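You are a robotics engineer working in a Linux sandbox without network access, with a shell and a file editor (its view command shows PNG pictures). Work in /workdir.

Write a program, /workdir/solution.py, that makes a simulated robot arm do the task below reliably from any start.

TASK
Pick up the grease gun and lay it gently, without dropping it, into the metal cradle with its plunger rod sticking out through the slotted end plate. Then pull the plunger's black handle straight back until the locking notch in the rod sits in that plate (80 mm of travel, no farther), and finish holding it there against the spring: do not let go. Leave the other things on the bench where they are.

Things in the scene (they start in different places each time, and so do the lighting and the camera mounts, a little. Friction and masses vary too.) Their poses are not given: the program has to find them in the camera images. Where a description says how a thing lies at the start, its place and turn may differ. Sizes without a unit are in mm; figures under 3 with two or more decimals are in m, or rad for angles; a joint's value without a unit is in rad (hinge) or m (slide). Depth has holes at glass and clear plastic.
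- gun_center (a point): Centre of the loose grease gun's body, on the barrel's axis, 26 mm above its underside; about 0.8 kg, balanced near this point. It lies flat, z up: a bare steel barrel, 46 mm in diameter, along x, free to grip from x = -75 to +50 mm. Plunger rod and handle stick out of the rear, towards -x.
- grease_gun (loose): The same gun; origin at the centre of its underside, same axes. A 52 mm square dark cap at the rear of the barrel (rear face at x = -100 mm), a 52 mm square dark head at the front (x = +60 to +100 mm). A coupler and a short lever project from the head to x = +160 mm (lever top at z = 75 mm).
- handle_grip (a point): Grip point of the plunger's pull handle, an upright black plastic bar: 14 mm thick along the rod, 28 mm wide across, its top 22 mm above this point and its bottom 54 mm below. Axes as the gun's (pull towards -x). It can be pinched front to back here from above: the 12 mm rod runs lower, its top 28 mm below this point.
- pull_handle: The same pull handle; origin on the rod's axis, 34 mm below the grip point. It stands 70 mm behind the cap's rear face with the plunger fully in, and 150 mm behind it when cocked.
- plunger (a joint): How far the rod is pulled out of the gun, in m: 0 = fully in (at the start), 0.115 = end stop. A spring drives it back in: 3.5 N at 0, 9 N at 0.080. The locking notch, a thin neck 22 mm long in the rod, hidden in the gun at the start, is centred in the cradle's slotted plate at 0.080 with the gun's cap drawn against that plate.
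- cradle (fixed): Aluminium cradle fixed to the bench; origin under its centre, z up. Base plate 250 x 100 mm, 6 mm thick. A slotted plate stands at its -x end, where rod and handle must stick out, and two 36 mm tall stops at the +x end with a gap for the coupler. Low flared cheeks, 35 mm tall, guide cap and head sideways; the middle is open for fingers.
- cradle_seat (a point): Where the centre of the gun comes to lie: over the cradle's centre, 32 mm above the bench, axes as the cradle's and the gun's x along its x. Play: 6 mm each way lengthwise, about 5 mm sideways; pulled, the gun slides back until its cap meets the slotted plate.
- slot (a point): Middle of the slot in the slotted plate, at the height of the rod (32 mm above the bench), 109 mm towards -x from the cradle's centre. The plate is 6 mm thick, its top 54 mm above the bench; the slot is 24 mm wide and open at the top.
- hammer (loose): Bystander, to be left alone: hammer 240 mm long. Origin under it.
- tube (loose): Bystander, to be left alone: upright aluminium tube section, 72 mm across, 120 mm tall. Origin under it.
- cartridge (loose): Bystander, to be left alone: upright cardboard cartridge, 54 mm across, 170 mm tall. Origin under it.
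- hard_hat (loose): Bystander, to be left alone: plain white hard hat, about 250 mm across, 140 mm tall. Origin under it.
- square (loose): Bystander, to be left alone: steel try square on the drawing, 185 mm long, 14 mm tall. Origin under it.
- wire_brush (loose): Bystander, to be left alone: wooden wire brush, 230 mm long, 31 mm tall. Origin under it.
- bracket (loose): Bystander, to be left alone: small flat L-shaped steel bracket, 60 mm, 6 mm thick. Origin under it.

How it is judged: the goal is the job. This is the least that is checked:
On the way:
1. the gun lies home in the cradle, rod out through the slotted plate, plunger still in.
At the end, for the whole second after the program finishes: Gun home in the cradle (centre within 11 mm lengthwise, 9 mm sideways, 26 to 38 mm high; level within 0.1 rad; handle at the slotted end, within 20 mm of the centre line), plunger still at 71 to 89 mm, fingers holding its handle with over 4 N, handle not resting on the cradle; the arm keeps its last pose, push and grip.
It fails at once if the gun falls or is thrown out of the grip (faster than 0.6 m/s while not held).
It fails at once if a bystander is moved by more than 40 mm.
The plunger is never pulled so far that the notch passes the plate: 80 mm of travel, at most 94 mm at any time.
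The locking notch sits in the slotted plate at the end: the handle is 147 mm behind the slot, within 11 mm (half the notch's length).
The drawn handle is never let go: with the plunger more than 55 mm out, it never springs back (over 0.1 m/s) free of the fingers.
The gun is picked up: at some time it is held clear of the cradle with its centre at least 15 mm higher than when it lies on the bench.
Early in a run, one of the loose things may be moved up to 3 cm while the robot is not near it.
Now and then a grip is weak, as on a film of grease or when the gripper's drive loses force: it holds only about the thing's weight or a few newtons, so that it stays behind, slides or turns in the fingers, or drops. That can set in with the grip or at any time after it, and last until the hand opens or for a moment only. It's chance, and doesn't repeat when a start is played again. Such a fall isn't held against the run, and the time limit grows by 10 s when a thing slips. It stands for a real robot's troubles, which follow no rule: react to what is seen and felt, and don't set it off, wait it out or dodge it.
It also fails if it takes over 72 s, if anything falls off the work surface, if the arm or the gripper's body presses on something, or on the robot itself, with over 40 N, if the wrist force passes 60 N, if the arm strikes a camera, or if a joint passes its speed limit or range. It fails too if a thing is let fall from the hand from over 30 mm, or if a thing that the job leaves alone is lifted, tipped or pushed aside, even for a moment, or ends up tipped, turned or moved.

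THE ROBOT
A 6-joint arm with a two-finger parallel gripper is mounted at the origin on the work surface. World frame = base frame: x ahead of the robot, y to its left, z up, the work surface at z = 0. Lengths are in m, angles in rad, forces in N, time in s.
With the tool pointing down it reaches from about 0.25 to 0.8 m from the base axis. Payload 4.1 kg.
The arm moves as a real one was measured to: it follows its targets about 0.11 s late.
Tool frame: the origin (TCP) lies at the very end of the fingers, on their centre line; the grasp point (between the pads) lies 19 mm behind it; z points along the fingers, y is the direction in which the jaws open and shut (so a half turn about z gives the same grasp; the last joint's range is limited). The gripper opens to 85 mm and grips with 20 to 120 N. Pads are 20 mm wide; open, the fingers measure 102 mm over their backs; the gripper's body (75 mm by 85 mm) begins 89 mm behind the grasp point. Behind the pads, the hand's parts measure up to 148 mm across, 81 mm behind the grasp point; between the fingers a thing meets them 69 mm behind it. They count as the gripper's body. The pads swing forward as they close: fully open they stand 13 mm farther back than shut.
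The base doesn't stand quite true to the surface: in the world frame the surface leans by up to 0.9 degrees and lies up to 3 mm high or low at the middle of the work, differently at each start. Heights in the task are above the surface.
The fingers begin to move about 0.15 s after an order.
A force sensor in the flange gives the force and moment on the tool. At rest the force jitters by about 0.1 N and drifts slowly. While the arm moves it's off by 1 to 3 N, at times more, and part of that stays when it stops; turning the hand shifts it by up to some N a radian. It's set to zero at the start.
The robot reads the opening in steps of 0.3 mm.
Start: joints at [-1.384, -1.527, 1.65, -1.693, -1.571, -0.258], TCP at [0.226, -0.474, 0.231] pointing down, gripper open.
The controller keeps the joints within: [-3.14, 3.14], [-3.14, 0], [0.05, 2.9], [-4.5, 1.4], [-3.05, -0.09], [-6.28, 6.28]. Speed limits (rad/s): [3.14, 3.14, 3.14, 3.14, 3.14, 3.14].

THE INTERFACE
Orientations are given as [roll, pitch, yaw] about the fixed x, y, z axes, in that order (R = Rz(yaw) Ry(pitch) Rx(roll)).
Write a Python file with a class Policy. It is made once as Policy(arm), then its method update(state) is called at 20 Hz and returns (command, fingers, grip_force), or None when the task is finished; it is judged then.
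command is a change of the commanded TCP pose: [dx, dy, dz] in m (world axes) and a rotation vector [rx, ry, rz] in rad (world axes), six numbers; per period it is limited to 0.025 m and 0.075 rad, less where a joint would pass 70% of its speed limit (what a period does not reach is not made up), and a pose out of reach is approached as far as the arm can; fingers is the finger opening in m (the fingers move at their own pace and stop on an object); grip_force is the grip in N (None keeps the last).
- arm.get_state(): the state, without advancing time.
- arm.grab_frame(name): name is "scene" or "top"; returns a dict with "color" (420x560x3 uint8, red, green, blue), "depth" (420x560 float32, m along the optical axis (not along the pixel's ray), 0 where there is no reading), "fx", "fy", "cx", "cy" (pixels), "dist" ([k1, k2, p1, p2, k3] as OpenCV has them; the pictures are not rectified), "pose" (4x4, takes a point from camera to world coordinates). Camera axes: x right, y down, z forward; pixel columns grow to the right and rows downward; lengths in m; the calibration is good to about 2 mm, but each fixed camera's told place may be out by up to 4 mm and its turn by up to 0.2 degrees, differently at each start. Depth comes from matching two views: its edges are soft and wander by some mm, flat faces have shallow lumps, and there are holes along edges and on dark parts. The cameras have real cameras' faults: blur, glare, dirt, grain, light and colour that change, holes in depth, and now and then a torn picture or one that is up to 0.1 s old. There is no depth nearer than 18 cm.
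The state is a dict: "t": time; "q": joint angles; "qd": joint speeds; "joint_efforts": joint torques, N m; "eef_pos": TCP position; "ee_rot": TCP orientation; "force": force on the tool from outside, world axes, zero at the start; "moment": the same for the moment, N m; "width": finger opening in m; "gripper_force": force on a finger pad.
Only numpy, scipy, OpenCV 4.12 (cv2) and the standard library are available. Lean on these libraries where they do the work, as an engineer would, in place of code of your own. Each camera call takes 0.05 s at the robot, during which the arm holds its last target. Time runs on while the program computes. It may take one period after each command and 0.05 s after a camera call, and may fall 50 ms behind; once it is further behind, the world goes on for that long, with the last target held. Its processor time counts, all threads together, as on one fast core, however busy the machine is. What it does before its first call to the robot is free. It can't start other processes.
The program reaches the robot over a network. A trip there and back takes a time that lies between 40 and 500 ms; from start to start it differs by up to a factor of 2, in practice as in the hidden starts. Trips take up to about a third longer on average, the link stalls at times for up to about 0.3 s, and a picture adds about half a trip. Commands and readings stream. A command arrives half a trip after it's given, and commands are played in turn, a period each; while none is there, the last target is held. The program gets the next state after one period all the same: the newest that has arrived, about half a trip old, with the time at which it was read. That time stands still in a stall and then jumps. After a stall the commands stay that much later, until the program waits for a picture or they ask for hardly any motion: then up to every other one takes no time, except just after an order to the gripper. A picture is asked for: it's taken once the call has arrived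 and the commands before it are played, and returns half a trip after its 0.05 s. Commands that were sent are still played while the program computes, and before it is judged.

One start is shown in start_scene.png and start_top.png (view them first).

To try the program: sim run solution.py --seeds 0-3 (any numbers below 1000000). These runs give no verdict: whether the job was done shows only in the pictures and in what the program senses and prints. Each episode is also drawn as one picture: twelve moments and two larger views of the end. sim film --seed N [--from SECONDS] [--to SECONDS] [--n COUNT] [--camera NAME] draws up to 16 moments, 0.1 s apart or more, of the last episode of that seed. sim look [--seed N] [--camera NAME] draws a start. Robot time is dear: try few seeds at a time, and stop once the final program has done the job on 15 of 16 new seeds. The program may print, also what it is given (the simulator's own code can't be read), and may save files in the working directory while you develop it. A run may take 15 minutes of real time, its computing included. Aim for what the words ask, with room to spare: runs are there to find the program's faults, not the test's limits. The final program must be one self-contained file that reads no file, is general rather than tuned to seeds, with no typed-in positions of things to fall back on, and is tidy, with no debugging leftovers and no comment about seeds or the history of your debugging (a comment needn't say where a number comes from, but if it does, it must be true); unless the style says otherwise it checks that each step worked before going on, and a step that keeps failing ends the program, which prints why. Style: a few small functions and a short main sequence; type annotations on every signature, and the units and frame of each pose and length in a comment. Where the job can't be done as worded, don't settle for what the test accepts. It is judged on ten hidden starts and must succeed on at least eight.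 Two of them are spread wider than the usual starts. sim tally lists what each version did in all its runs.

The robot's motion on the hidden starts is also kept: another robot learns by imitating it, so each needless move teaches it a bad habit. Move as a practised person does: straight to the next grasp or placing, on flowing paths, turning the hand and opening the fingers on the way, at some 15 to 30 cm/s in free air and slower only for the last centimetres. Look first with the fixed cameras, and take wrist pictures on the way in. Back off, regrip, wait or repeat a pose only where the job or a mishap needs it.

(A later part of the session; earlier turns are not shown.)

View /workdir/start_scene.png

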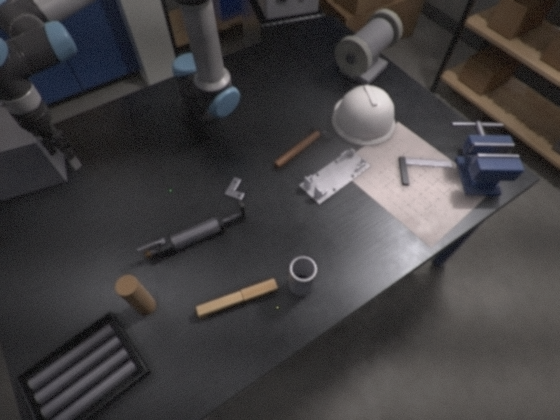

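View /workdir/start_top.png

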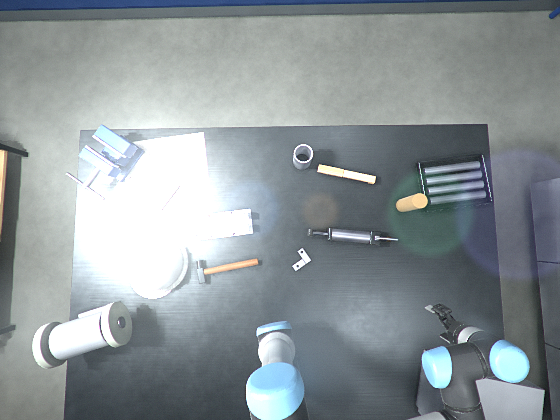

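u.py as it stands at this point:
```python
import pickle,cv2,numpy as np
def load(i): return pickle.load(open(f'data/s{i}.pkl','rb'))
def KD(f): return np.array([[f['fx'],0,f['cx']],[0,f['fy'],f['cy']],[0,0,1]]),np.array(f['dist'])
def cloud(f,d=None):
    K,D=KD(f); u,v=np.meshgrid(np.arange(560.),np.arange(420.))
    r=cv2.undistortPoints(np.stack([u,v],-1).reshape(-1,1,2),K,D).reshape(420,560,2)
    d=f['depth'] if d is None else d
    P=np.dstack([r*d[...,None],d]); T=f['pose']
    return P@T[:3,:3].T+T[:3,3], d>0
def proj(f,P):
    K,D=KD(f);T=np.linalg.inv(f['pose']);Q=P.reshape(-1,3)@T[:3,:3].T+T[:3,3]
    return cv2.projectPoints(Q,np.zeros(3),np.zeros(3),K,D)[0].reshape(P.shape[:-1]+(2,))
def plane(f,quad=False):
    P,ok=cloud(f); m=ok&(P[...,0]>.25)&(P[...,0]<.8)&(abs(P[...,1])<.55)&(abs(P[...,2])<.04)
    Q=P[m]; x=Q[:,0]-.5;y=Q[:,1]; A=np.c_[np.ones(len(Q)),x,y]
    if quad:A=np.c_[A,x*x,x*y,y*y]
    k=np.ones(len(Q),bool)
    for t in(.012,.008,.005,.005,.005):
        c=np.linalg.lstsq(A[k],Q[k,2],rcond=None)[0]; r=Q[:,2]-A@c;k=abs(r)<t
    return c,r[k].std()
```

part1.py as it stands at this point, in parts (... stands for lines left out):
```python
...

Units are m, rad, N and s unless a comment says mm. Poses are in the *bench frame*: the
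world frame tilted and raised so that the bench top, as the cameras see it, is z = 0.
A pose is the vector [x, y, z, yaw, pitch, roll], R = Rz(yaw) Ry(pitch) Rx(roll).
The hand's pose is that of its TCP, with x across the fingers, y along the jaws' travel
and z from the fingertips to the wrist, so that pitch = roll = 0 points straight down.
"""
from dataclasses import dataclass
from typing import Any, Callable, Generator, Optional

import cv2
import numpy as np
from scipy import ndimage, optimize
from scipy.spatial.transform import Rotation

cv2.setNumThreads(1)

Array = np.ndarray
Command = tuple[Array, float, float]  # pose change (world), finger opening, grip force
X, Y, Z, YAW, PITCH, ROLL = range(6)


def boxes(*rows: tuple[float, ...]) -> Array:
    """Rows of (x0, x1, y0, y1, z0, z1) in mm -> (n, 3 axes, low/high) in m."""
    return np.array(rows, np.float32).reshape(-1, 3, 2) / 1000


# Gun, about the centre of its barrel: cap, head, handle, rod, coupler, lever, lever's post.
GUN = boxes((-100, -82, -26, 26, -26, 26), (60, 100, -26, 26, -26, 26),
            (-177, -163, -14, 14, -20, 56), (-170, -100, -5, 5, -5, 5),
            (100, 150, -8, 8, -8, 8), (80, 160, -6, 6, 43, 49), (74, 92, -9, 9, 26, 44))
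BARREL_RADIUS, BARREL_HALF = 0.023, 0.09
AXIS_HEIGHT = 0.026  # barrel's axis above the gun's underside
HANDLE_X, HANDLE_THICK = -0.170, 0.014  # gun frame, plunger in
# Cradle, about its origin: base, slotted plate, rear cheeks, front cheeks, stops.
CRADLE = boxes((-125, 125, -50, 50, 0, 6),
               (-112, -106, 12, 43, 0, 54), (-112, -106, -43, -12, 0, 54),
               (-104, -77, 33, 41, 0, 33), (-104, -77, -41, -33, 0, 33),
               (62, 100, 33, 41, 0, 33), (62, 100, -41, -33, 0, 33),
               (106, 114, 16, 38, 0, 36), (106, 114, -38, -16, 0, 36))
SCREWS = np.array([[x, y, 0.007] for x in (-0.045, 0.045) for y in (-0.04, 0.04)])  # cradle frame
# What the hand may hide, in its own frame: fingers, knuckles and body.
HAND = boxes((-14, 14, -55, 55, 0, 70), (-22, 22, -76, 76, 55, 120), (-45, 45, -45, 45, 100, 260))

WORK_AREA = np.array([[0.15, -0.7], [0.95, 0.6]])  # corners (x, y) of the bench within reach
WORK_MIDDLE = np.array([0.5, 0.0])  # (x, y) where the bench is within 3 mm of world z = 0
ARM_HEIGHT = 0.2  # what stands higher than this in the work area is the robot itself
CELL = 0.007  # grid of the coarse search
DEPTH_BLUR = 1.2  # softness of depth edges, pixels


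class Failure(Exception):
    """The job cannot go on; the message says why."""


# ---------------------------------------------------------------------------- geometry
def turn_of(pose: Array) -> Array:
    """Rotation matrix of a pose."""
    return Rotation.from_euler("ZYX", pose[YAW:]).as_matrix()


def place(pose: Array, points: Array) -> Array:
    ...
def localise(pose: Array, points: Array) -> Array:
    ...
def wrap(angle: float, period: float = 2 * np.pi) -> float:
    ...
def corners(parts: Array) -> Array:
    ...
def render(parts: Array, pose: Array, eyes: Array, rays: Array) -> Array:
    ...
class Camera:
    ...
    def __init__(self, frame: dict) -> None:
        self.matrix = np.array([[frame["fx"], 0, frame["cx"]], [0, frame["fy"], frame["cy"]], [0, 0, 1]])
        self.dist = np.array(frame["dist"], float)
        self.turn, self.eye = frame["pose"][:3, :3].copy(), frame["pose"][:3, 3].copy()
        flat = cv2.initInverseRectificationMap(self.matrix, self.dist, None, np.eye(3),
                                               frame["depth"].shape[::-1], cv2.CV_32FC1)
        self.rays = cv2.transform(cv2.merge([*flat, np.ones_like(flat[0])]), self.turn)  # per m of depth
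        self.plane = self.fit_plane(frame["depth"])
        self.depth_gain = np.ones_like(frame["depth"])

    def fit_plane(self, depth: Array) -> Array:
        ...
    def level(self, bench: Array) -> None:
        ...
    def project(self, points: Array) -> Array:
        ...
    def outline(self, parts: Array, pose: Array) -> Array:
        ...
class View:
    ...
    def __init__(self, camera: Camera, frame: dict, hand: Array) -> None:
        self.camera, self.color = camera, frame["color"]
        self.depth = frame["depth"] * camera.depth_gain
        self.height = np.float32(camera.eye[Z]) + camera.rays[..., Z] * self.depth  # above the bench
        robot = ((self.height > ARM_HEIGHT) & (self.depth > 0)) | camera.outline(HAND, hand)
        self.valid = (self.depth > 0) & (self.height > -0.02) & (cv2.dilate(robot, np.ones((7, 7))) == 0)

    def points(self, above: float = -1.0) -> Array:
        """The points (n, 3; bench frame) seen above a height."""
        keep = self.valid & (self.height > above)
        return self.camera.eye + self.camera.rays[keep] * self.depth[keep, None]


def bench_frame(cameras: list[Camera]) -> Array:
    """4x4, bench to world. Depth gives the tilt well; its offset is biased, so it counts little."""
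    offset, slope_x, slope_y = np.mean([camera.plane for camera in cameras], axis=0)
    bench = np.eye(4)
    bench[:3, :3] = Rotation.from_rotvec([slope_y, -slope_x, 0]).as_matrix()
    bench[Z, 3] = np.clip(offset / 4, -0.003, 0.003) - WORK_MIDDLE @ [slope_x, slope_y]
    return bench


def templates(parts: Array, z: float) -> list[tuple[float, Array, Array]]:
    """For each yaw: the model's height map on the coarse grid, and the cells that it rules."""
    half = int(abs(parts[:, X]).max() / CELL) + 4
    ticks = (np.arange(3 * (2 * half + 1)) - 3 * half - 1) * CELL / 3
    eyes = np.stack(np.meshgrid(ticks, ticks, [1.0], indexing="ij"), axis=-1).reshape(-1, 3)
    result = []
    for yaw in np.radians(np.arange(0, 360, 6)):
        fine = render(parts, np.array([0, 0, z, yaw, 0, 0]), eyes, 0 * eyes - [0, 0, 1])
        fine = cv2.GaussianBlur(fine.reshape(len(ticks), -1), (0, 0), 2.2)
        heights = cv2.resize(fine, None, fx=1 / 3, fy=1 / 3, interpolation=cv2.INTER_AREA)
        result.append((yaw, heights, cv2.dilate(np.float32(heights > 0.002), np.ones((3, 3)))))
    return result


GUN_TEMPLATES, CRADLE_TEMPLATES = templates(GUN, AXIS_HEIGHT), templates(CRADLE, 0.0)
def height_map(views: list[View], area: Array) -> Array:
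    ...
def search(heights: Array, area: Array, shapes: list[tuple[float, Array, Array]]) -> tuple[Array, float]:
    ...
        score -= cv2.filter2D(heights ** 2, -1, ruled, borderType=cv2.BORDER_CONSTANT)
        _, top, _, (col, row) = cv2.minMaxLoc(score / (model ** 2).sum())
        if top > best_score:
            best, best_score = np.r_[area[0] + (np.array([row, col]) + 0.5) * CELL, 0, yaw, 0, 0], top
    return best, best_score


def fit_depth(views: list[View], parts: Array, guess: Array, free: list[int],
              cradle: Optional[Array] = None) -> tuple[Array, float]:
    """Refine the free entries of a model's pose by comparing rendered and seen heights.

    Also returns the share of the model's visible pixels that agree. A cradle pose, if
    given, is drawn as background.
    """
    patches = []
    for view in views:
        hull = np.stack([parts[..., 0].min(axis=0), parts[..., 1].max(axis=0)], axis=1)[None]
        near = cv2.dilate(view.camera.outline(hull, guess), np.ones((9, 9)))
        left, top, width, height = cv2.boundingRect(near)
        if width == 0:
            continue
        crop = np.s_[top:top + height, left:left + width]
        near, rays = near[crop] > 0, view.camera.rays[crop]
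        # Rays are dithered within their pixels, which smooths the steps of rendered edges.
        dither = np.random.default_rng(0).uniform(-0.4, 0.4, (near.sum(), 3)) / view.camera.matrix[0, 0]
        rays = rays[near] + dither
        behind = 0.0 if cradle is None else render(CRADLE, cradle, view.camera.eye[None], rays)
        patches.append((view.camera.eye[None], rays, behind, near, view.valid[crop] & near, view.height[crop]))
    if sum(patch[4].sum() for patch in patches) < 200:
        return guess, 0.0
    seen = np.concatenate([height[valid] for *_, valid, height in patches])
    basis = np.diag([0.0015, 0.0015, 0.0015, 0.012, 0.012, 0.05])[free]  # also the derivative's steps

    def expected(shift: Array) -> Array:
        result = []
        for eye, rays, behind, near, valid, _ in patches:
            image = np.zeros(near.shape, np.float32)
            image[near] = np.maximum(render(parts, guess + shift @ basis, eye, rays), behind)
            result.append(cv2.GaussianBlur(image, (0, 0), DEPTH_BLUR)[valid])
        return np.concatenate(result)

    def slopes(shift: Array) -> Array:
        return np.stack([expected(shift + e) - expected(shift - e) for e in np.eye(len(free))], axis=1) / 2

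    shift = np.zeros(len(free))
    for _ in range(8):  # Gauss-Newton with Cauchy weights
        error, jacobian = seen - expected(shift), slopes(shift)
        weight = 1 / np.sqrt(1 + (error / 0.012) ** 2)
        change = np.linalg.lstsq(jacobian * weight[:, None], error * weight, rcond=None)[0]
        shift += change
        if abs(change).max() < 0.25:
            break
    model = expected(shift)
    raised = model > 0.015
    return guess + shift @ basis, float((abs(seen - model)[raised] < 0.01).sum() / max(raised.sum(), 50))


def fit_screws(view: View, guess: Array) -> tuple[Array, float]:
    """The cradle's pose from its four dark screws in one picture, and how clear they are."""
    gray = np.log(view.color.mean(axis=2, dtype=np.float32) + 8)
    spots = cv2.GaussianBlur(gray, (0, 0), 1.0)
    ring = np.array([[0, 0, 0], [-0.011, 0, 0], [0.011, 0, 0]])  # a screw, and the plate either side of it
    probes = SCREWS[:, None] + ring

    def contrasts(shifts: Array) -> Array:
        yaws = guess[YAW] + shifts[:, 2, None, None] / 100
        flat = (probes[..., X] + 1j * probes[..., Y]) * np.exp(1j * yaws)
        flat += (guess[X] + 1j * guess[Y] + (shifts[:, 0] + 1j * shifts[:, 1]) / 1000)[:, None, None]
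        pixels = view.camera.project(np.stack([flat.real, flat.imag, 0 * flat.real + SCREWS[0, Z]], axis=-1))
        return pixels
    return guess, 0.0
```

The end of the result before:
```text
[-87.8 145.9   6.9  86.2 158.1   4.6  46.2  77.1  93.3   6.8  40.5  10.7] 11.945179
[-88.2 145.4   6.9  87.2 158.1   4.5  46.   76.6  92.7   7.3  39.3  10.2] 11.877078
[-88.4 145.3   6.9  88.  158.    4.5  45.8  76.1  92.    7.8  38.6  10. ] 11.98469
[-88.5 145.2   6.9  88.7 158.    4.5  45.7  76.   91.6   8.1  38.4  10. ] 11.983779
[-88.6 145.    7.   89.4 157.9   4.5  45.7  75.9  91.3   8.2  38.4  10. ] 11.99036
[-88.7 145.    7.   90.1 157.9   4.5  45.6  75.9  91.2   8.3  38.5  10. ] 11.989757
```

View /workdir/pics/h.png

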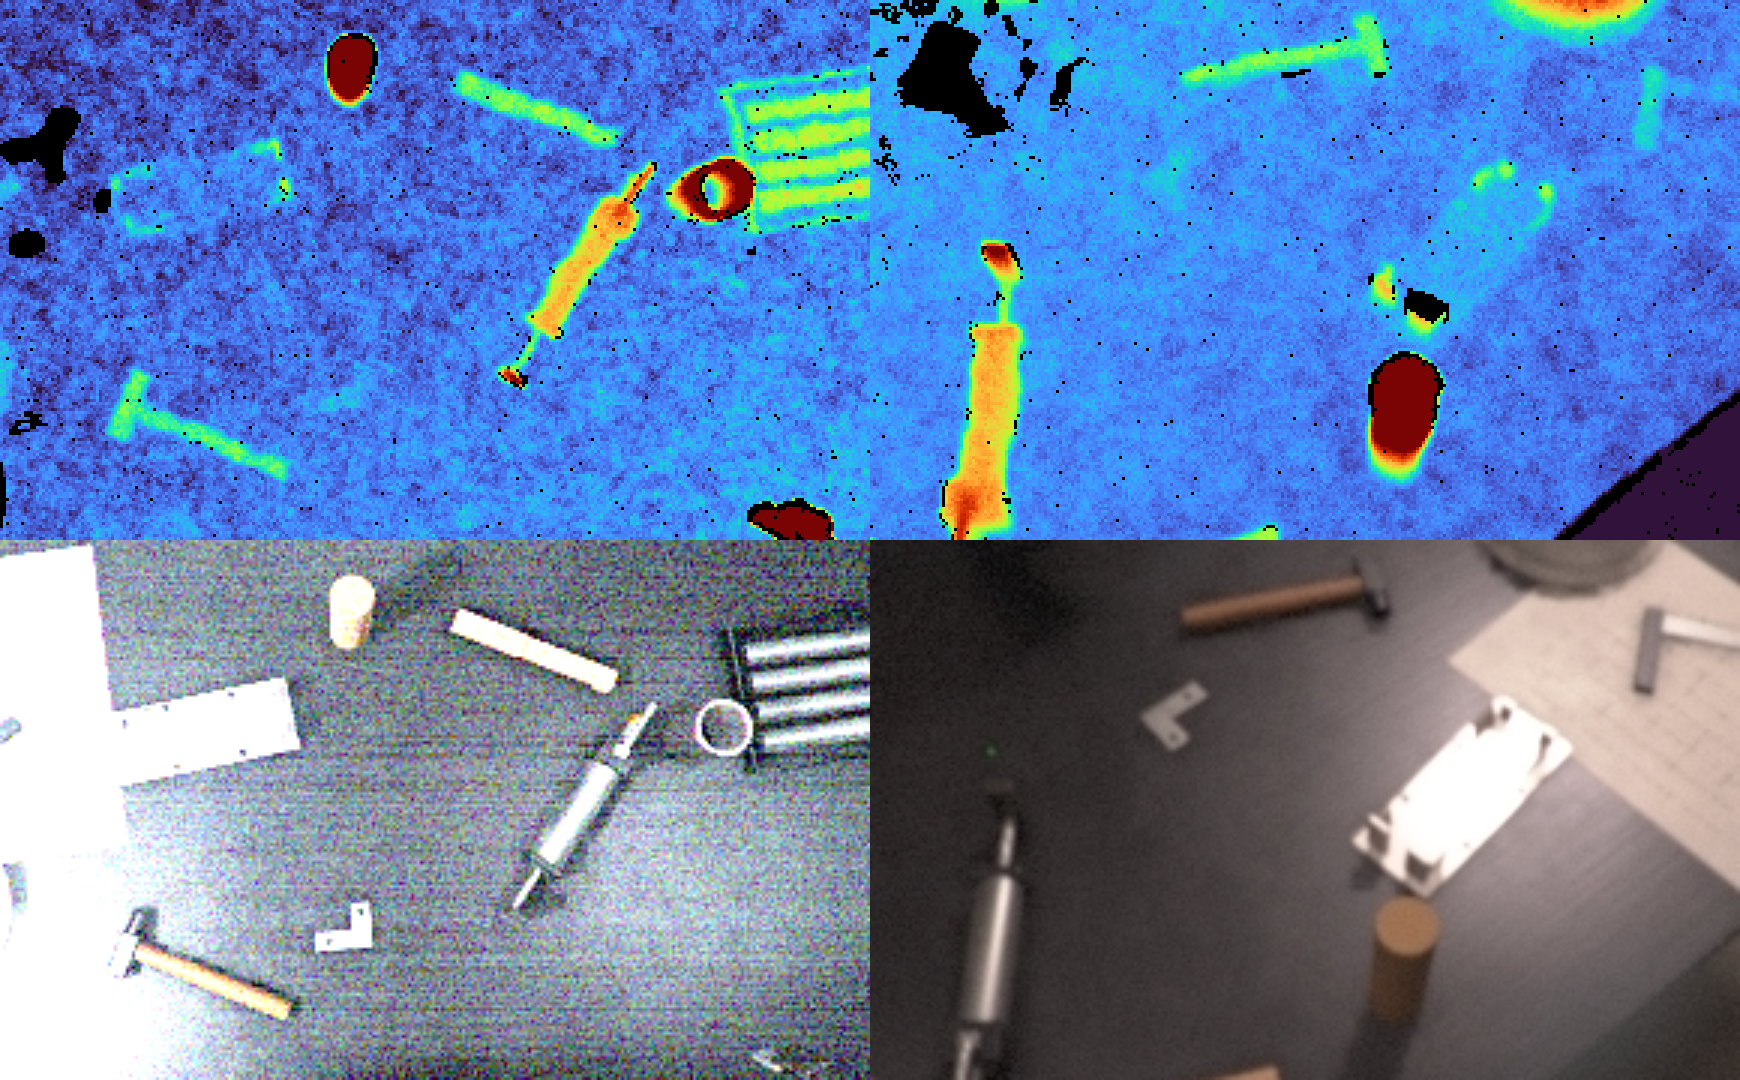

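```bash
cd /workdir; python - <<'E'
s=open('part1.py').read()
s=s[:s.index('def fit_screws')]
def rep(a,b):
    global s
    assert s.count(a)==1,a
    s=s.replace(a,b)
rep('from dataclasses import dataclass\nfrom typing import Any, Callable, Generator, Optional','from collections import deque\nfrom typing import Any, Callable, Generator, Optional')
rep('from scipy import ndimage, optimize','from scipy import fft, ndimage, optimize')
rep('(-100, -82, -26','(-100, -88, -26')
rep('(100, 150, -8, 8, -8, 8), (80, 160, -6, 6, 43, 49), (74, 92, -9, 9, 26, 44))','(100, 145, -7, 7, -7, 7), (88, 158, -4.5, 4.5, 41, 46), (76, 91, -8, 8, 26, 39))')
rep('DEPTH_BLUR = 1.2','DEPTH_BLUR = 1.0')
rep(s[s.index('SCREWS ='):s.index('# What the hand may')],'''SEAT = np.array([-0.001, 0, 0.032])  # gun's centre in the cradle frame, a little towards the plate
COCKED_X = -0.109 - 0.147  # handle in the cradle frame when the notch is in the slot
''')
rep('''WORK_AREA = np.array([[0.15, -0.7], [0.95, 0.6]])  # corners (x, y) of the bench within reach
''','''CELL, GRID = 0.007, (120, 192)  # cell size and shape of the height map, which covers the arm's reach
GRID_CORNER = np.array([0.1, -0.72])  # its (x, y) corner
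''')
rep("CELL = 0.007  # grid of the coarse search\n","")
rep(s[s.index('        flat = cv2.initInv'):s.index('        self.plane = self.fit')],'''        rows, cols = frame["depth"].shape
        pixels = np.dstack(np.meshgrid(np.arange(4.5, cols, 10), np.arange(4.5, rows, 10)))
        flat = cv2.undistortPoints(pixels.reshape(-1, 1, 2), self.matrix, self.dist).reshape(pixels.shape)
        rays = np.dstack([flat, np.ones(flat.shape[:2])]) @ self.turn.T
        self.rays = cv2.resize(rays.astype(np.float32), (cols, rows))  # each pixel's step per m of depth
''')
rep(s[s.index('def templates'):s.index('def fit_depth')],'''def templates(parts: Array, z: float) -> Array:
    """Spectra, for each search yaw, of a model's height map and of the cells it rules."""
    half = int(abs(parts[:, X]).max() / CELL) + 4
    ticks = (np.arange(3 * (2 * half + 1)) - 3 * half - 1) * CELL / 3
    eyes = np.stack(np.meshgrid(ticks, ticks, [1.0], indexing="ij"), axis=-1).reshape(-1, 3)
    maps = np.zeros((2, len(SEARCH_YAWS), *GRID), np.float32)
    for index, yaw in enumerate(SEARCH_YAWS):
        fine = render(parts, np.array([0, 0, z, yaw, 0, 0]), eyes, 0 * eyes - [0, 0, 1])
        fine = cv2.GaussianBlur(fine.reshape(len(ticks), -1), (0, 0), 2.2)
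        model = cv2.resize(fine, None, fx=1 / 3, fy=1 / 3, interpolation=cv2.INTER_AREA)
        ruled = cv2.dilate(np.float32(model > 0.002), np.ones((3, 3)))
        maps[:, index, :len(model), :len(model)] = np.array([model, ruled]) / (model ** 2).sum()
    return fft.rfft2(np.roll(maps, (-half, -half), axis=(2, 3))).conj()


SEARCH_YAWS = np.radians(np.arange(-180, 180, 6))
GUN_TEMPLATES, CRADLE_TEMPLATES = templates(GUN, AXIS_HEIGHT), templates(CRADLE, 0.0)


def height_map(views: list[View]) -> Array:
    """Mean height seen in each cell of the grid; 0 where nothing is seen."""
    points = np.vstack([view.points() for view in views])
    row, col = (np.floor((points[:, axis] - GRID_CORNER[axis]) / CELL).astype(int) for axis in (X, Y))
    inside = (row >= 0) & (row < GRID[0]) & (col >= 0) & (col < GRID[1])
    sums = [np.bincount((row * GRID[1] + col)[inside], weights, GRID[0] * GRID[1])
            for weights in (points[inside, Z], None)]
    total, count = (cv2.GaussianBlur(np.float32(s).reshape(GRID), (0, 0), 0.5) for s in sums)
    return total / (count + 0.02)


def search(heights: Array, spectra: Array, z: float) -> Array:
    """The flat pose at height z at which a model explains most of a height map."""
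    scores = fft.irfft2(2 * fft.rfft2(heights) * spectra[0] - fft.rfft2(heights ** 2) * spectra[1])
    index, *cell = np.unravel_index(scores.argmax(), scores.shape)
    return np.r_[GRID_CORNER + (np.array(cell) + 0.5) * CELL, z, SEARCH_YAWS[index], 0, 0]


''')
rep(s[s.index('    shift = np.zeros(len(free))'):s.index('    model = expected(shift)')],'''    shift = optimize.least_squares(lambda s: expected(s) - seen, np.zeros(len(free)), slopes, loss="soft_l1",
                                   f_scale=0.006, x_scale=5.0, xtol=0.05, ftol=2e-3, gtol=None, max_nfev=8).x
''')
open('part1.py','w').write(s)
E
cat > t1.py <<'E'
from part1 import *
from u import load
import time,sys
np.set_printoptions(precision=1,suppress=True,linewidth=200)
hand=np.array([.226,-.474,.231,-1.126,0,0]); S=np.array([1e3,1e3,1e3,57.3,57.3,57.3])
for i in range(10):
    F=load(i);fr=[F[n][0] for n in('top','scene')];t=[time.process_time()]
    cams=[Camera(f) for f in fr];B=bench_frame(cams);[c.level(B) for c in cams];t.append(time.process_time())
    V=[View(c,f,hand) for c,f in zip(cams,fr)];t.append(time.process_time());H=height_map(V);t.append(time.process_time())
    g=search(H,GUN_TEMPLATES,.026);c=search(H,CRADLE_TEMPLATES,0);t.append(time.process_time())
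    g2,q=fit_depth(V,GUN,g,[0,1,3]);t.append(time.process_time())
    print(i,np.diff(t)*1e3,'gun',g2*S,round(q,2))
    for k,n in enumerate(('top','scene')):
        o=[]
        for f in F[n]:
            v=View(cams[k],f,hand)
            g3,q=fit_depth([v],GUN,g,[0,1,3]);c3,q2=fit_depth([v],CRADLE,c,[0,1,3]);o+=[((g3-g2)*S)[[0,1,3]],(c3*S)[[0,1,3]],round(q2,2)]
        print('    ',*o)
E
OMP_NUM_THREADS=1 python t1.py
```

```text
0 [ 46.8  12.5  69.  105.9 131.9] gun [ 552.3 -348.    26.  -129.     0.     0. ] 0.75
     [6.8 0.9 0.4] [687.8 114.3  71.2] 0.72 [ 5.7 -0.   0.3] [689.1 115.1  72.3] 0.79 [6.3 0.9 0.3] [687.6 114.8  70.8] 0.72
     [-3.  -0.  -0.2] [677.7 115.2  72.2] 0.85 [-2.9  0.2 -0.3] [679.2 114.   71.5] 0.87 [-2.7  0.4 -0. ] [678.6 114.   71.8] 0.84
1 [ 37.    7.6  64.5 127.9 130.9] gun [ 426.4 -227.4   26.    65.5    0.     0. ] 0.77
     [-1.3  6.4  0.1] [571.9 263.3 107.5] 0.83 [-2.1  3.3 -0.2] [571.1 263.7 106.6] 0.82 [-2.3  5.5  0.2] [572.1 264.3 107. ] 0.86
     [ 1.3 -2.  -0.3] [575.  256.2 106.8] 0.73 [ 1.4 -1.7 -0.3] [575.  256.1 107.1] 0.77 [ 1.3 -1.2  0.1] [575.1 255.8 107. ] 0.72
2 [ 29.8   6.   42.8  83.7 118.3] gun [ 555.9 -313.3   26.    45.1    0.     0. ] 0.79
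     [ 3.8 -2.3 -0.2] [488.6  34.3  75.4] 0.92 [ 3.6 -2.4 -0.8] [487.1  34.8  75.3] 0.8 [ 2.7 -2.6 -0.2] [487.3  35.2  74.9] 0.81
     [-1.6  1.  -0.2] [483.2  36.9  76. ] 0.82 [-2.   1.2 -0.5] [484.1  37.9  75.7] 0.81 [-1.9  1.3 -0.4] [482.8  35.7  75.5] 0.87
3 [ 34.3   7.1  54.4  99.1 135.7] gun [ 436.2 -339.6   26.   -85.6    0.     0. ] 0.91
     [-1.1 -0.7 -0.1] [585.4  72.3  92.7] 0.86 [-1.5 -2.2  0.3] [584.6  71.3  92.7] 0.86 [-1.7 -2.3  0.4] [586.2  72.7  93.6] 0.81
     [ 0.7 -0.1 -0. ] [585.7  73.   93.3] 0.85 [ 1.2 -0.5  0.2] [585.1  72.9  94. ] 0.79 [ 0.9 -0.3  0.1] [586.4  72.   93.5] 0.81
4 [ 33.2   6.5  51.1  99.5 123.9] gun [ 467.3 -418.1   26.   -63.9    0.     0. ] 0.86
     [ 1.7 -3.1 -0.6] [660.7  40.   73.9] 0.81 [ 1.9 -3.3 -0.6] [661.1  39.8  74.5] 0.86 [ 0.9 -1.7 -0.7] [660.8  39.4  73.7] 0.83
     [-1.   0.7  0.6] [657.   44.   74.1] 0.85 [-1.3  0.7  0.4] [656.3  42.5  73.4] 0.87 [-0.  -0.6  0.4] [656.9  43.1  74. ] 0.8
5 [ 45.3  14.2  62.6 107.  134.3] gun [ 419.2 -245.6   26.    43.5    0.     0. ] 0.87
     [-0.1  2.8 -0.4] [594.4 116.7  83.1] 0.75 [ 0.5  3.2 -0.1] [594.2 117.4  82.8] 0.79 [ 0.5  3.  -0.3] [594.8 115.8  82. ] 0.83
     [ 1.5 -0.8  0.3] [594.9 115.7  82.7] 0.85 [2.  0.3 0.3] [595.5 116.5  83.1] 0.82 [ 1.2 -0.1  0.1] [594.8 115.8  82.7] 0.83
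6 [ 36.2  10.9  54.8 104.5 110.6] gun [ 478.7 -229.1   26.    33.4    0.     0. ] 0.88
     [-0.5 -1.2 -0.1] [453.4 178.2  86.2] 0.77 [ 1.5 -0.5 -0.2] [453.5 177.5  85.9] 0.78 [-0.5 -1.3  0. ] [453.3 179.3  86. ] 0.79
     [ 0.4  0.9 -0.1] [453.4 180.4  86.5] 0.8 [ 0.5  0.9 -0. ] [453.4 181.6  86.2] 0.82 [ 1.   1.1 -0. ] [454.3 180.8  85.9] 0.78
7 [ 40.9  12.5  45.5  96.9 123.8] gun [ 522.2 -221.4   26.   -58.9    0.     0. ] 0.88
     [ 0.9 -2.1  0.1] [588.3 190.   80.4] 0.87 [ 1.4 -3.   0.2] [588.5 188.4  80.4] 0.83 [ 0.8 -3.1  0. ] [588.  190.2  80.2] 0.8
     [-1.1  1.7  0.1] [588.5 191.7  79.8] 0.84 [-0.5  1.6 -0.2] [588.7 192.1  80.1] 0.81 [-0.6  1.1 -0. ] [588.6 192.5  79.8] 0.86
8 [ 34.2   6.3  47.6  73.1 133. ] gun [ 489.4 -347.7   26.   -28.1    0.     0. ] 0.87
     [-3.7  1.   0.1] [544.4 199.7 100.6] 0.82 [-4.8  1.6 -0.1] [544.7 200.6 101.5] 0.83 [-4.4  1.6  0.1] [544.6 200.4 101.8] 0.86
     [ 1.3 -0.3  0.1] [548.4 198.7 101.1] 0.77 [ 3.3 -0.3 -0.4] [549.2 199.5 100.5] 0.83 [ 2.5 -0.3 -0.2] [549.6 198.8 100.1] 0.82
9 [27.3  4.9 38.2 60.8 91.5] gun [ 547.  -325.5   26.   -35.3    0.     0. ] 0.84
     [ 3.5  0.2 -0.1] [670.3 171.9 101.2] 0.71 [ 3.9  0.5 -0.2] [669.  172.9 100.8] 0.78 [3.1 0.4 0.1] [669.8 170.7 100.7] 0.82
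     [-1.2 -0.2  0.1] [660.6 176.  101.5] 0.69 [-0.6 -0.4 -0.2] [661.5 175.  101.2] 0.68 [-0.1  0.  -0.1] [661.7 175.2 101.4] 0.71
```

```bash
cd /workdir; cat > part2.py <<'E'


class Eyes:
    """Both fixed cameras, and what they have seen: bench, cradle, gun and obstacles."""

    def __init__(self, arm: Any, state: dict) -> None:
        self.arm = arm
        frames = {name: arm.grab_frame(name) for name in ("scene", "top")}
        self.cameras = {name: Camera(frame) for name, frame in frames.items()}
        self.bench = bench_frame(list(self.cameras.values()))
        for camera in self.cameras.values():
            camera.level(self.bench)
        hand = hand_pose(state, self.bench)
        self.views = [View(self.cameras[name], frame, hand) for name, frame in frames.items()]
        heights = height_map(self.views)
        self.cradle = self.find_cradle(search(heights, CRADLE_TEMPLATES, 0.0))
        self.gun = search(heights, GUN_TEMPLATES, AXIS_HEIGHT)
        self.obstacles = np.zeros((0, 3))
        self.fit_gun([X, Y, YAW])

    def find_cradle(self, guess: Array) -> Array:
        """Fit the cradle in each view, and shift the cameras so that they agree on its place."""
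        fits = [(view, *fit_depth([view], CRADLE, guess, [X, Y, YAW])) for view in self.views]
        fits = [(view, pose) for view, pose, agreement in fits if agreement > MIN_AGREEMENT]
        if not fits:
            raise Failure("the cradle was not found")
        cradle = np.mean([pose for _, pose in fits], axis=0)
        for view, pose in fits:
            view.camera.eye += (cradle - pose)[:3]
        return cradle

    def look(self, hand: Array, names: tuple[str, ...] = ("scene", "top")) -> list[View]:
        """New pictures, with the hand at the given pose."""
        return [View(self.cameras[name], self.arm.grab_frame(name), hand) for name in names]

    def fit_gun(self, free: list[int]) -> None:
        """Refine the lying gun's pose in the latest views; all else that they show is an obstacle."""
        self.gun, agreement = fit_depth(self.views, GUN, self.gun, free, self.cradle)
        if agreement < MIN_AGREEMENT:
            raise Failure("the gun was not found lying upright")
        self.obstacles = place(self.cradle, corners(CRADLE).reshape(-1, 3))
        for view in self.views:
            self.note_obstacles(view)

    def note_obstacles(self, view: View) -> None:
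        """Add what a view shows besides the gun to the obstacle points (bench frame)."""
        gun = cv2.dilate(view.camera.outline(GUN_HULL, self.gun), np.ones((5, 5)))
        self.obstacles = np.vstack([self.obstacles, view.points((view.height > 0.018) & (gun == 0))[::2]])

    def gun_has_moved(self, hand: Array) -> bool:
        """Whether one new picture differs from the last one where the gun lay."""
        before, (now,) = self.views[0], self.look(hand, ("scene",))
        area = (now.camera.outline(GUN_HULL, self.gun) > 0) & now.valid & before.valid
        self.note_obstacles(now)
        return area.sum() < 300 or np.mean(abs(now.height - before.height)[area] > 0.015) > 0.04

    def find_gun(self, hand: Array) -> None:
        """Look for the gun afresh; after a mishap it may lie tilted, or in the cradle."""
        self.views = self.look(hand)
        self.gun = search(height_map(self.views), GUN_TEMPLATES, AXIS_HEIGHT)
        self.fit_gun([X, Y, Z, YAW, PITCH, ROLL])

    def held_gun(self, hand: Array, guess: Array) -> Optional[Array]:
        """The gun's pose in the hand's grip, or None if it is not seen there."""
        gun, agreement = fit_depth(self.look(hand), GUN, guess, [X, Y, Z, YAW, PITCH], self.cradle)
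        return gun if agreement > MIN_AGREEMENT else None


# ------------------------------------------------------------------------------ motion
def hand_pose(state: dict, bench: Array) -> Array:
    """The hand's measured pose in the bench frame."""
    turn = bench[:3, :3].T @ Rotation.from_euler("xyz", state["ee_rot"]).as_matrix() @ np.diag([1, -1, -1])
    return np.r_[(state["eef_pos"] - bench[:3, 3]) @ bench[:3, :3], Rotation.from_matrix(turn).as_euler("ZYX")]


def at_height(pose: Array, z: float) -> Array:
    """The same pose at another height."""
    return np.r_[pose[:Z], z, pose[YAW:]]


def line(start: Array, goal: Array, speed: float = SPEED) -> Array:
    """Poses from start to goal at an even pace, one per period."""
    time = max(np.linalg.norm((goal - start)[:3]) / speed, np.linalg.norm((goal - start)[YAW:]) / TURN_SPEED)
    return np.linspace(start, goal, int(np.ceil(time / PERIOD)) + 1)[1:]


def route(start: Array, goal: Array, shape: Array, obstacles: Array) -> Array:
    """A straight move, arched just enough for a shape (boxes, hand frame) to clear obstacles."""
    path = line(start, goal)
    if len(path) == 0:
        return path
    ends = np.array([start[:2], goal[:2]])
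    near = obstacles[((obstacles[:, :2] > ends.min(axis=0) - 0.22) & (obstacles[:, :2] < ends.max(axis=0) + 0.22)).all(axis=1)]
    spots = ((near[:, X] + 1j * near[:, Y]) - (path[:, X] + 1j * path[:, Y])[:, None]) * np.exp(-1j * path[:, YAW, None])
    need = np.zeros(len(path))
    for (_, half_x), (_, half_y), (bottom, _) in shape:
        under = (abs(spots.real) < half_x + CLEARANCE) & (abs(spots.imag) < half_y + CLEARANCE)
        need = np.maximum(need, (under * (near[:, Z] + CLEARANCE - bottom)).max(axis=1, initial=0))
    gaps = abs(np.arange(len(path)) - np.arange(len(path))[:, None])
    need = np.maximum(path[:, Z], (need - gaps * CLIMB_SPEED * PERIOD).max(axis=1))
    path[:, Z] = np.minimum(np.maximum.accumulate(need), np.maximum.accumulate(need[::-1])[::-1])
    lift = line(start, at_height(start, max(start[Z], path[0, Z] - CLIMB_SPEED * PERIOD)), CLIMB_SPEED)
    return np.vstack([lift, path, line(path[-1], goal, CLIMB_SPEED)])


def yaw_options(yaw: float, period: float) -> list[float]:
    """The yaws, whole periods apart, that leave the last joint well inside its range."""
    return [y for y in wrap(yaw, period) + period * np.arange(-2, 3) if abs(y) < 5.2]


class Hand:
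    """The commanded pose and grip of the hand, and its latest readings."""

    def __init__(self, state: dict, bench: Array) -> None:
        self.bench, self.state = bench, state
        self.pose, self.opening, self.grip = hand_pose(state, bench), FULLY_OPEN, BARREL_GRIP
        self.forces = deque([state["force"]], maxlen=5)

    def feel(self, state: dict) -> None:
        self.state = state
        self.forces.append(state["force"])

    @property
    def width(self) -> float:
        return self.state["width"]

    def force(self, samples: int = 1) -> Array:
        """Force from outside on the tool (world axes), averaged over the last readings."""
        return np.mean(list(self.forces)[-samples:], axis=0)

    def pushed(self, limit: float) -> Callable[[], bool]:
        """A test of whether the force has since changed by more than the limit."""
        before = self.force(3)
        return lambda: np.linalg.norm(self.force() - before) > limit

    def step(self, pose: Array) -> Command:
        """The command that takes the hand to a nearby pose."""
        spin = Rotation.from_matrix(turn_of(pose) @ turn_of(self.pose).T).as_rotvec()
        change = np.array([(pose - self.pose)[:3], spin]) @ self.bench[:3, :3].T
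        self.pose = pose
        return change.ravel(), self.opening, self.grip

    def follow(self, *legs: Array, stop: Callable[[], bool] = lambda: False) -> Steps:
        """Run through legs of poses, rounding starts, corners and ends. False if stopped early."""
        path = np.vstack([self.pose, *legs])
        path = ndimage.convolve1d(np.pad(path, ((BLEND, BLEND), (0, 0)), "edge"),
                                  BLEND_WEIGHTS, axis=0, mode="nearest")
        for pose in path[1:]:
            if stop():
                return False
            yield self.step(pose)
        return True

    def wait(self, seconds: float, until: Callable[[], bool] = lambda: False) -> Steps:
        """Hold still until a test holds (True) or the time is over (False)."""
        for _ in range(round(seconds / PERIOD)):
            if until():
                return True
            yield self.step(self.pose)
        return until()

    def holds(self, thickness: float) -> bool:
        """Whether the fingers press firmly on a thing of this thickness."""
        return abs(self.width - thickness) < 0.004 and self.state["gripper_force"] > 0.4 * self.grip

    def close(self, thickness: float, grip: float) -> Steps:
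        """Close the fingers; True once they hold a thing of this thickness."""
        self.opening, self.grip = 0.0, grip
        return (yield from self.wait(1.5, lambda: self.holds(thickness)))

    def open(self, opening: float) -> Steps:
        """Open the fingers, waiting only until they are well on their way."""
        self.opening, free = opening, min(self.width + 0.004, opening - 0.002)
        if not (yield from self.wait(2.0, lambda: self.width > free)):
            raise Failure("the fingers do not open")


# ----------------------------------------------------------------------------- the job
def grasp_pose(gun: Array, hand: Array) -> Array:
    """The hand's pose for gripping the barrel at the gun's centre, with the least turn."""
    yaw = min(yaw_options(gun[YAW], np.pi), key=lambda y: abs(y - hand[YAW]))
    pose = np.r_[gun[:3], yaw, gun[PITCH] * np.cos(yaw - gun[YAW]), 0]
    pose[:3] = place(pose, [0, 0, -GRIP_DEPTH])
    return pose


def reach_gun(hand: Hand, eyes: Eyes) -> Steps:
    """Bring the open hand over the gun and check that it still lies there."""
    hand.opening = FULLY_OPEN
    for _ in range(ATTEMPTS):
        grasp = grasp_pose(eyes.gun, hand.pose)
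        above = at_height(grasp, grasp[Z] + GUN_HOVER)
        yield from hand.follow(route(hand.pose, above, HAND, eyes.obstacles))
        if eyes.gun_has_moved(hand.pose):
            eyes.find_gun(hand.pose)
        if np.linalg.norm((eyes.gun - hand.pose)[:2]) < 0.05:
            return True
    raise Failure("the gun does not stay in one place")


def grip_gun(hand: Hand, eyes: Eyes) -> Steps:
    """Go down around the barrel and close on it."""
    grasp = grasp_pose(eyes.gun, hand.pose)
    above = at_height(grasp, grasp[Z] + 0.06)
    hand.opening = BARREL_OPENING
    if not (yield from hand.follow(line(hand.pose, above, 0.15), line(above, grasp, 0.15), stop=hand.pushed(15))):
        return False
    return (yield from hand.close(2 * BARREL_RADIUS, BARREL_GRIP))


def carry_gun(hand: Hand, eyes: Eyes) -> Steps:
    """Lift the gun and bring it over the cradle, turned the way that is quicker and lower."""
    lifted = at_height(hand.pose, hand.pose[Z] + 0.03)
    over = place(eyes.cradle, SEAT + [0, 0, CRADLE_HOVER - GRIP_DEPTH])
    routes = [route(lifted, np.r_[over, yaw, 0, 0], HAND_WITH_GUN, eyes.obstacles)
              for yaw in yaw_options(hand.pose[YAW] + eyes.cradle[YAW] - eyes.gun[YAW], 2 * np.pi)]
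    best = min(routes, key=lambda path: len(path) * PERIOD + 20 * path[:, Z].max())
    pushed = hand.pushed(25)
    return (yield from hand.follow(line(hand.pose, lifted, CLIMB_SPEED), best,
                                   stop=lambda: pushed() or not hand.holds(2 * BARREL_RADIUS)))


def lay_gun(hand: Hand, eyes: Eyes) -> Steps:
    """Line the gun up by sight and lower it until the cradle takes its weight."""
    yield from hand.wait(0.1)
    expected = np.r_[place(hand.pose, [0, 0, GRIP_DEPTH]), eyes.cradle[YAW:]]
    gun = eyes.held_gun(hand.pose, expected)
    print('held', gun is not None and ((gun-expected)*[1e3,1e3,1e3,57.3,57.3,57.3]).round(1))
    if gun is None:
        return False
    seated = hand.pose + np.r_[place(eyes.cradle, SEAT) - gun[:3], eyes.cradle[YAW] - gun[YAW], 0, 0]
    seated[Z] = SEAT[Z] - GRIP_DEPTH
    lined_up, near = at_height(seated, hand.pose[Z] - 0.01), at_height(seated, seated[Z] + 0.004)
    yield from hand.wait(0.05)
    pushed, loaded = hand.pushed(12), hand.force(3)[Z]
    path = line(hand.pose, lined_up, 0.06), line(lined_up, near, 0.08)
    if not (yield from hand.follow(*path, stop=lambda: pushed() or not hand.holds(2 * BARREL_RADIUS))):
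        return False
    touched = not (yield from hand.follow(line(near, at_height(seated, seated[Z] - 0.005), 0.008),
                                          stop=lambda: hand.force()[Z] > loaded + 4))
    print('touch', touched, (hand.pose-seated)[Z])
    return touched


def seat_gun(hand: Hand, eyes: Eyes) -> Steps:
    for step in (reach_gun, grip_gun, carry_gun, lay_gun):
        if not (yield from step(hand, eyes)):
            raise Failure(step.__name__)
    yield from hand.open(BARREL_OPENING)


def reach_handle(hand: Hand, eyes: Eyes) -> Steps:
    """Rise from the barrel, turn a quarter on the way, and come down around the handle."""
    yaw = min(yaw_options(eyes.cradle[YAW] + np.pi / 2, np.pi), key=lambda y: abs(y - hand.pose[YAW]) + 0.1 * abs(y))
    side = localise(eyes.cradle, hand.pose[:3])[Y]
    grasp = np.r_[place(eyes.cradle, [SEAT[X] + HANDLE_X, side, HANDLE_TCP_Z]), yaw, 0, 0]
    risen, above = at_height(hand.pose, 0.085), at_height(grasp, 0.115)
    hand.opening = 0.06
    return (yield from hand.follow(line(hand.pose, risen, CLIMB_SPEED), line(risen, above), line(above, grasp, 0.12), stop=hand.pushed(25)))


def draw_plunger(hand: Hand, eyes: Eyes) -> Steps:
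    home = hand.pose
    side = localise(eyes.cradle, home[:3])[Y]
    cocked = np.r_[place(eyes.cradle, [COCKED_X, side, HANDLE_TCP_Z]), home[YAW:]]
    print((yield from hand.close(HANDLE_THICK, HANDLE_GRIP)))
    yield from hand.follow(line(home, cocked, 0.08))
    yield from hand.wait(0.4)


class Policy:
    """Plays the job, one command per period."""

    def __init__(self, arm: Any) -> None:
        self.hand: Optional[Hand] = None
        self.steps = self.job(arm)

    def job(self, arm: Any) -> Steps:
        state = arm.get_state()
        self.eyes = eyes = Eyes(arm, state)
        self.hand = hand = Hand(state, eyes.bench)
        yield from seat_gun(hand, eyes)
        yield from reach_handle(hand, eyes)
        yield from draw_plunger(hand, eyes)

    def update(self, state: dict) -> Optional[Command]:
        if self.hand is not None:
            self.hand.feel(state)
        try:
            return next(self.steps, None)
        except Failure as failure:
            print(f"Stopped: {failure}.")
            return None
E
python - <<'E'
s=open('part1.py').read()
def rep(a,b):
    global s
    assert s.count(a)==1,a
    s=s.replace(a,b)
rep("X, Y, Z, YAW","Steps = Generator[Command, None, bool]  # a piece of motion, which tells whether it worked\nX, Y, Z, YAW")
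rep("BARREL_RADIUS, BARREL_HALF","GUN_HULL = boxes((-100, 160, -26, 26, -26, 49), (-177, -100, -14, 14, -20, 56))\nBARREL_RADIUS, BARREL_HALF")
rep('''    def points(self, above: float = -1.0) -> Array:
        """The points (n, 3; bench frame) seen above a height."""
        keep = self.valid & (self.height > above)
        return self.camera.eye + self.camera.rays[keep] * self.depth[keep, None]
''','''    def points(self, where: Array) -> Array:
        """The points (n, 3; bench frame) seen in a mask of pixels."""
        keep = np.flatnonzero(self.valid & where)
        return self.camera.eye + self.camera.rays.reshape(-1, 3).take(keep, axis=0) * self.depth.take(keep)[:, None]
''')
rep("view.points() for","view.points(view.valid) for")
rep("pixels\n\n\nclass Failure",'''pixels
MIN_AGREEMENT = 0.5  # share of a model's pixels whose depth must fit for it to count as seen

PERIOD = 0.05
SPEED, CLIMB_SPEED, TURN_SPEED = 0.28, 0.16, 1.3  # m/s, m/s, rad/s
BLEND = 4  # periods before and after a corner over which it is rounded
BLEND_WEIGHTS = np.hanning(2 * BLEND + 3)[1:-1] / (BLEND + 1)
CLEARANCE = 0.02  # kept from obstacles, sideways and above
GUN_HOVER = 0.085  # the hand looks again from this far above its grasp
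CRADLE_HOVER = 0.07  # the gun is lined up this far above its seat
GRIP_DEPTH = 0.017  # TCP below the barrel's axis
HANDLE_TCP_Z = 0.049  # TCP above the bench on the handle: 11 mm above the rod
HAND_WITH_GUN = np.vstack([HAND, boxes((-180, 180, -26, 26, -9, 75))])
FULLY_OPEN, BARREL_OPENING = 0.085, 0.074
BARREL_GRIP, HANDLE_GRIP = 80.0, 60.0
ATTEMPTS = 4


class Failure''')
open('part1.py','w').write(s)
E
cat > hook.py <<'E'


import pickle as _pk, os as _os, time as _tm
_P = Policy
class _Arm:
    def __init__(s, arm, pol): s.a=arm; s.pol=pol
    def get_state(s): return s.a.get_state()
    def grab_frame(s, n):
        f=s.a.grab_frame(n); h=getattr(s.pol,'hand',None)
        s.pol.frames.append((len(s.pol.log),n,f,None if h is None else h.pose.copy())); return f
class Policy(_P):
    def __init__(s, arm):
        s.log=[]; s.frames=[]; _P.__init__(s,_Arm(arm,s)); s.fn=f'/workdir/data/run_{int(_tm.time()*1000)}_{_os.getpid()}.pkl'
    def update(s, st):
        t=_tm.process_time(); r=_P.update(s,st); g=s.steps; names=[]
        while g is not None and hasattr(g,'gi_code'): names.append(g.gi_code.co_name); g=g.gi_yieldfrom
        if s.hand is not None: s.log.append(dict(st,cmd=s.hand.pose.copy(),meas=hand_pose(st,s.hand.bench),op=s.hand.opening,name='/'.join(names[-2:]),cpu=_tm.process_time()-t))
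        if r is None:
            e=getattr(s,'eyes',None)
            _pk.dump(dict(log=s.log,frames=s.frames,cradle=e and e.cradle,gun=e and e.gun),open(s.fn,'wb')); print(s.fn)
        return r
E
cat > show.py <<'E'
import pickle,sys,glob,numpy as np
np.set_printoptions(precision=1,suppress=True,linewidth=220,floatmode='fixed')
fn=sys.argv[1] if len(sys.argv)>1 and sys.argv[1]!='-' else sorted(glob.glob('data/run_*'))[-1]
a,b,k=(float(sys.argv[2]),float(sys.argv[3]),int(sys.argv[4])) if len(sys.argv)>2 else (0,99,3)
D=pickle.load(open(fn,'rb'));S=np.array([1e3]*3+[57.3]*3);print(D['cradle']*S,D['gun']*S)
for i,l in enumerate(D['log']):
    if a<=l['t']<=b and (i%k==0 or l['cpu']>.03): print(f"{l['t']:.2f} {l['name']:22}",(l['cmd']*S)[:4],((l['meas']-l['cmd'])*S)[:3],'F',l['force'],'M',l['moment']*100,f"w{l['width']*1e3:.1f} g{l['gripper_force']:.0f}",f"cpu{l['cpu']:.2f}" if l['cpu']>.03 else '')
E
cat part1.py part2.py > solution.py; cat solution.py hook.py > dev.py; sim run dev.py --seeds 3; python show.py - 0 99 2; ls pics
```

```text
seed 3: ran (4.78 s)
  peaks (forces smoothed over 0.04 s; joint_speed as a share of its limit): {'wrist_N': 18.81, 'joint_speed': 0.25}
  printed:
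    Stopped: carry_gun.
    /workdir/data/run_1799216355904_4285.pkl
seed 3 drawn, picture: /workdir/pics/film_11_3.png
1 run
[585.6  72.6   0.0  93.0   0.0   0.0] [ 436.0 -339.7   26.0  -85.6    0.0    0.0]
0.00 reach_gun/follow       [ 229.8 -473.0  238.4  -64.5] [-0.2 -0.1  0.1] F [0.0 0.0 0.0] M [-1.0  0.2  0.7] w85.3 g0 cpu0.35
0.39 reach_gun/follow       [ 232.8 -471.0  236.3  -64.8] [-3.2 -2.1  2.2] F [-0.1 -0.0  0.2] M [-0.1 -0.6 -0.6] w85.3 g0 
0.49 reach_gun/follow       [ 242.7 -464.7  229.4  -65.9] [-12.8  -8.3   9.0] F [-0.2 -0.9  0.3] M [-1.7  1.8 -0.1] w85.3 g0 
0.59 reach_gun/follow       [ 259.3 -453.9  217.8  -67.5] [-27.0 -17.5  18.9] F [-1.4 -0.9 -0.3] M [-4.4 10.8  0.2] w85.1 g0 
0.69 reach_gun/follow       [ 278.8 -441.3  204.1  -69.5] [-38.5 -25.1  27.0] F [-1.1 -1.7  0.2] M [-9.5 10.9  0.8] w85.1 g0 
0.79 reach_gun/follow       [ 298.4 -428.6  190.4  -71.5] [-43.6 -28.5  30.6] F [-1.7 -0.7 -1.3] M [-4.3  7.4 -0.7] w85.1 g0 
0.89 reach_gun/follow       [ 318.1 -415.9  176.6  -73.5] [-44.9 -29.4  31.5] F [-0.5  0.5 -1.0] M [-0.5  2.6 -0.7] w85.1 g0 
0.99 reach_gun/follow       [ 337.7 -403.2  162.8  -75.5] [-45.0 -29.5  31.6] F [ 0.4 -0.6 -1.2] M [-2.9 -0.1 -0.0] w85.1 g0 
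1.09 reach_gun/follow       [ 357.4 -390.5  149.1  -77.5] [-45.1 -29.5  31.7] F [ 0.4 -1.0 -1.2] M [-2.0  1.3 -0.8] w85.1 g0 
1.19 reach_gun/follow       [ 377.0 -377.8  135.3  -79.5] [-45.1 -29.5  31.7] F [-0.6 -1.3 -0.9] M [-2.1  3.3 -0.0] w85.1 g0 
1.29 reach_gun/follow       [ 396.7 -365.1  121.5  -81.6] [-45.1 -29.5  31.7] F [-0.0 -0.6 -0.9] M [-0.9  0.5 -1.6] w85.1 g0 
1.39 reach_gun/follow       [ 415.3 -353.1  108.5  -83.4] [-44.0 -28.8  31.0] F [-0.1 -0.6  0.5] M [-1.1  1.8 -0.8] w85.1 g0 
1.49 reach_gun/follow       [ 428.9 -344.3   99.0  -84.8] [-38.0 -24.9  26.7] F [-0.1 -0.9 -1.3] M [-1.0  2.9  0.2] w85.1 g0 
1.59 reach_gun/follow       [ 435.0 -340.4   94.7  -85.5] [-25.4 -16.7  17.9] F [-0.3 -1.6 -0.1] M [ 0.7 -3.6 -0.6] w85.1 g0 
1.69 reach_gun/follow       [ 436.0 -339.7   94.0  -85.6] [-11.7  -7.6   8.1] F [ 1.2  0.3 -0.5] M [ 6.8 -7.8  1.1] w85.1 g0 
1.74 grip_gun/follow        [ 436.0 -339.7   93.9  -85.6] [-6.8 -4.2  4.7] F [ 1.3 -1.4 -0.8] M [  5.5 -10.0  -1.2] w85.1 g0 cpu0.03
1.96 grip_gun/follow        [ 436.0 -339.7   93.3  -85.6] [-0.2 -0.0  0.7] F [ 0.2 -1.3 -1.1] M [-2.6  1.3  0.8] w85.1 g0 
2.06 grip_gun/follow        [ 436.0 -339.7   89.5  -85.6] [-0.0  0.0  4.5] F [ 0.3 -1.2 -1.1] M [-2.6  0.6 -0.5] w85.1 g0 
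2.16 grip_gun/follow        [ 436.0 -339.7   80.7  -85.6] [ 0.0 -0.0 12.7] F [-0.2 -1.4 -0.8] M [-1.0  2.6 -0.4] w82.5 g0 
2.26 grip_gun/follow        [ 436.0 -339.7   68.1  -85.6] [ 0.1 -0.1 22.3] F [ 0.3 -0.4 -0.4] M [-1.3  4.2 -0.3] w74.0 g0 
2.36 grip_gun/follow        [ 436.0 -339.7   53.9  -85.6] [ 0.1 -0.2 29.2] F [ 0.5 -0.8 -0.7] M [-1.7  2.0  1.1] w74.0 g0 
2.46 grip_gun/follow        [ 436.0 -339.7   39.0  -85.6] [ 0.1 -0.2 32.7] F [ 0.1 -0.7  0.1] M [-0.4  1.2 -0.1] w74.0 g0 
2.56 grip_gun/follow        [ 436.0 -339.7   24.8  -85.6] [ 0.1 -0.1 33.3] F [-0.2 -0.5  0.0] M [0.5 2.6 1.1] w74.0 g0 
2.66 grip_gun/follow        [ 436.0 -339.7   14.4  -85.6] [ 0.1 -0.1 29.0] F [ 0.2 -1.1 -1.2] M [-0.8  2.4 -0.7] w74.0 g0 
2.76 grip_gun/follow        [ 436.0 -339.7    9.8  -85.6] [ 0.0 -0.0 19.4] F [-0.0 -0.6  0.2] M [-1.9  1.8 -1.2] w74.0 g0 
2.86 grip_gun/follow        [ 436.0 -339.7    9.0  -85.6] [-0.1  0.1  8.8] F [ 0.4 -1.0 -0.8] M [-1.9  3.2 -0.2] w74.0 g0 
2.96 close/wait             [ 436.0 -339.7    9.0  -85.6] [-0.1  0.1  2.6] F [ 0.7 -0.7 -1.4] M [-2.1  2.5 -0.5] w74.0 g0 
3.06 close/wait             [ 436.0 -339.7    9.0  -85.6] [-0.1  0.1  0.4] F [ 0.3 -0.5 -1.0] M [-0.8  2.3  1.2] w74.0 g0 
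3.16 close/wait             [ 436.0 -339.7    9.0  -85.6] [-0.0  0.0  0.0] F [ 0.5 -1.0 -1.0] M [-1.8  0.4  2.1] w71.4 g0 
3.26 close/wait             [ 436.0 -339.7    9.0  -85.6] [-0.0  0.0  0.0] F [ 0.5 -1.0 -0.6] M [-2.9 -1.6 -0.1] w56.8 g0 
3.36 carry_gun/follow       [ 436.0 -339.7    9.1  -85.6] [ 0.2 -0.3  0.3] F [-5.6  5.6 24.5] M [190.0 178.4 -10.6] w42.7 g51 
all_scene.png
all_top.png
film_11_3.png
h.png
look_1.png
```

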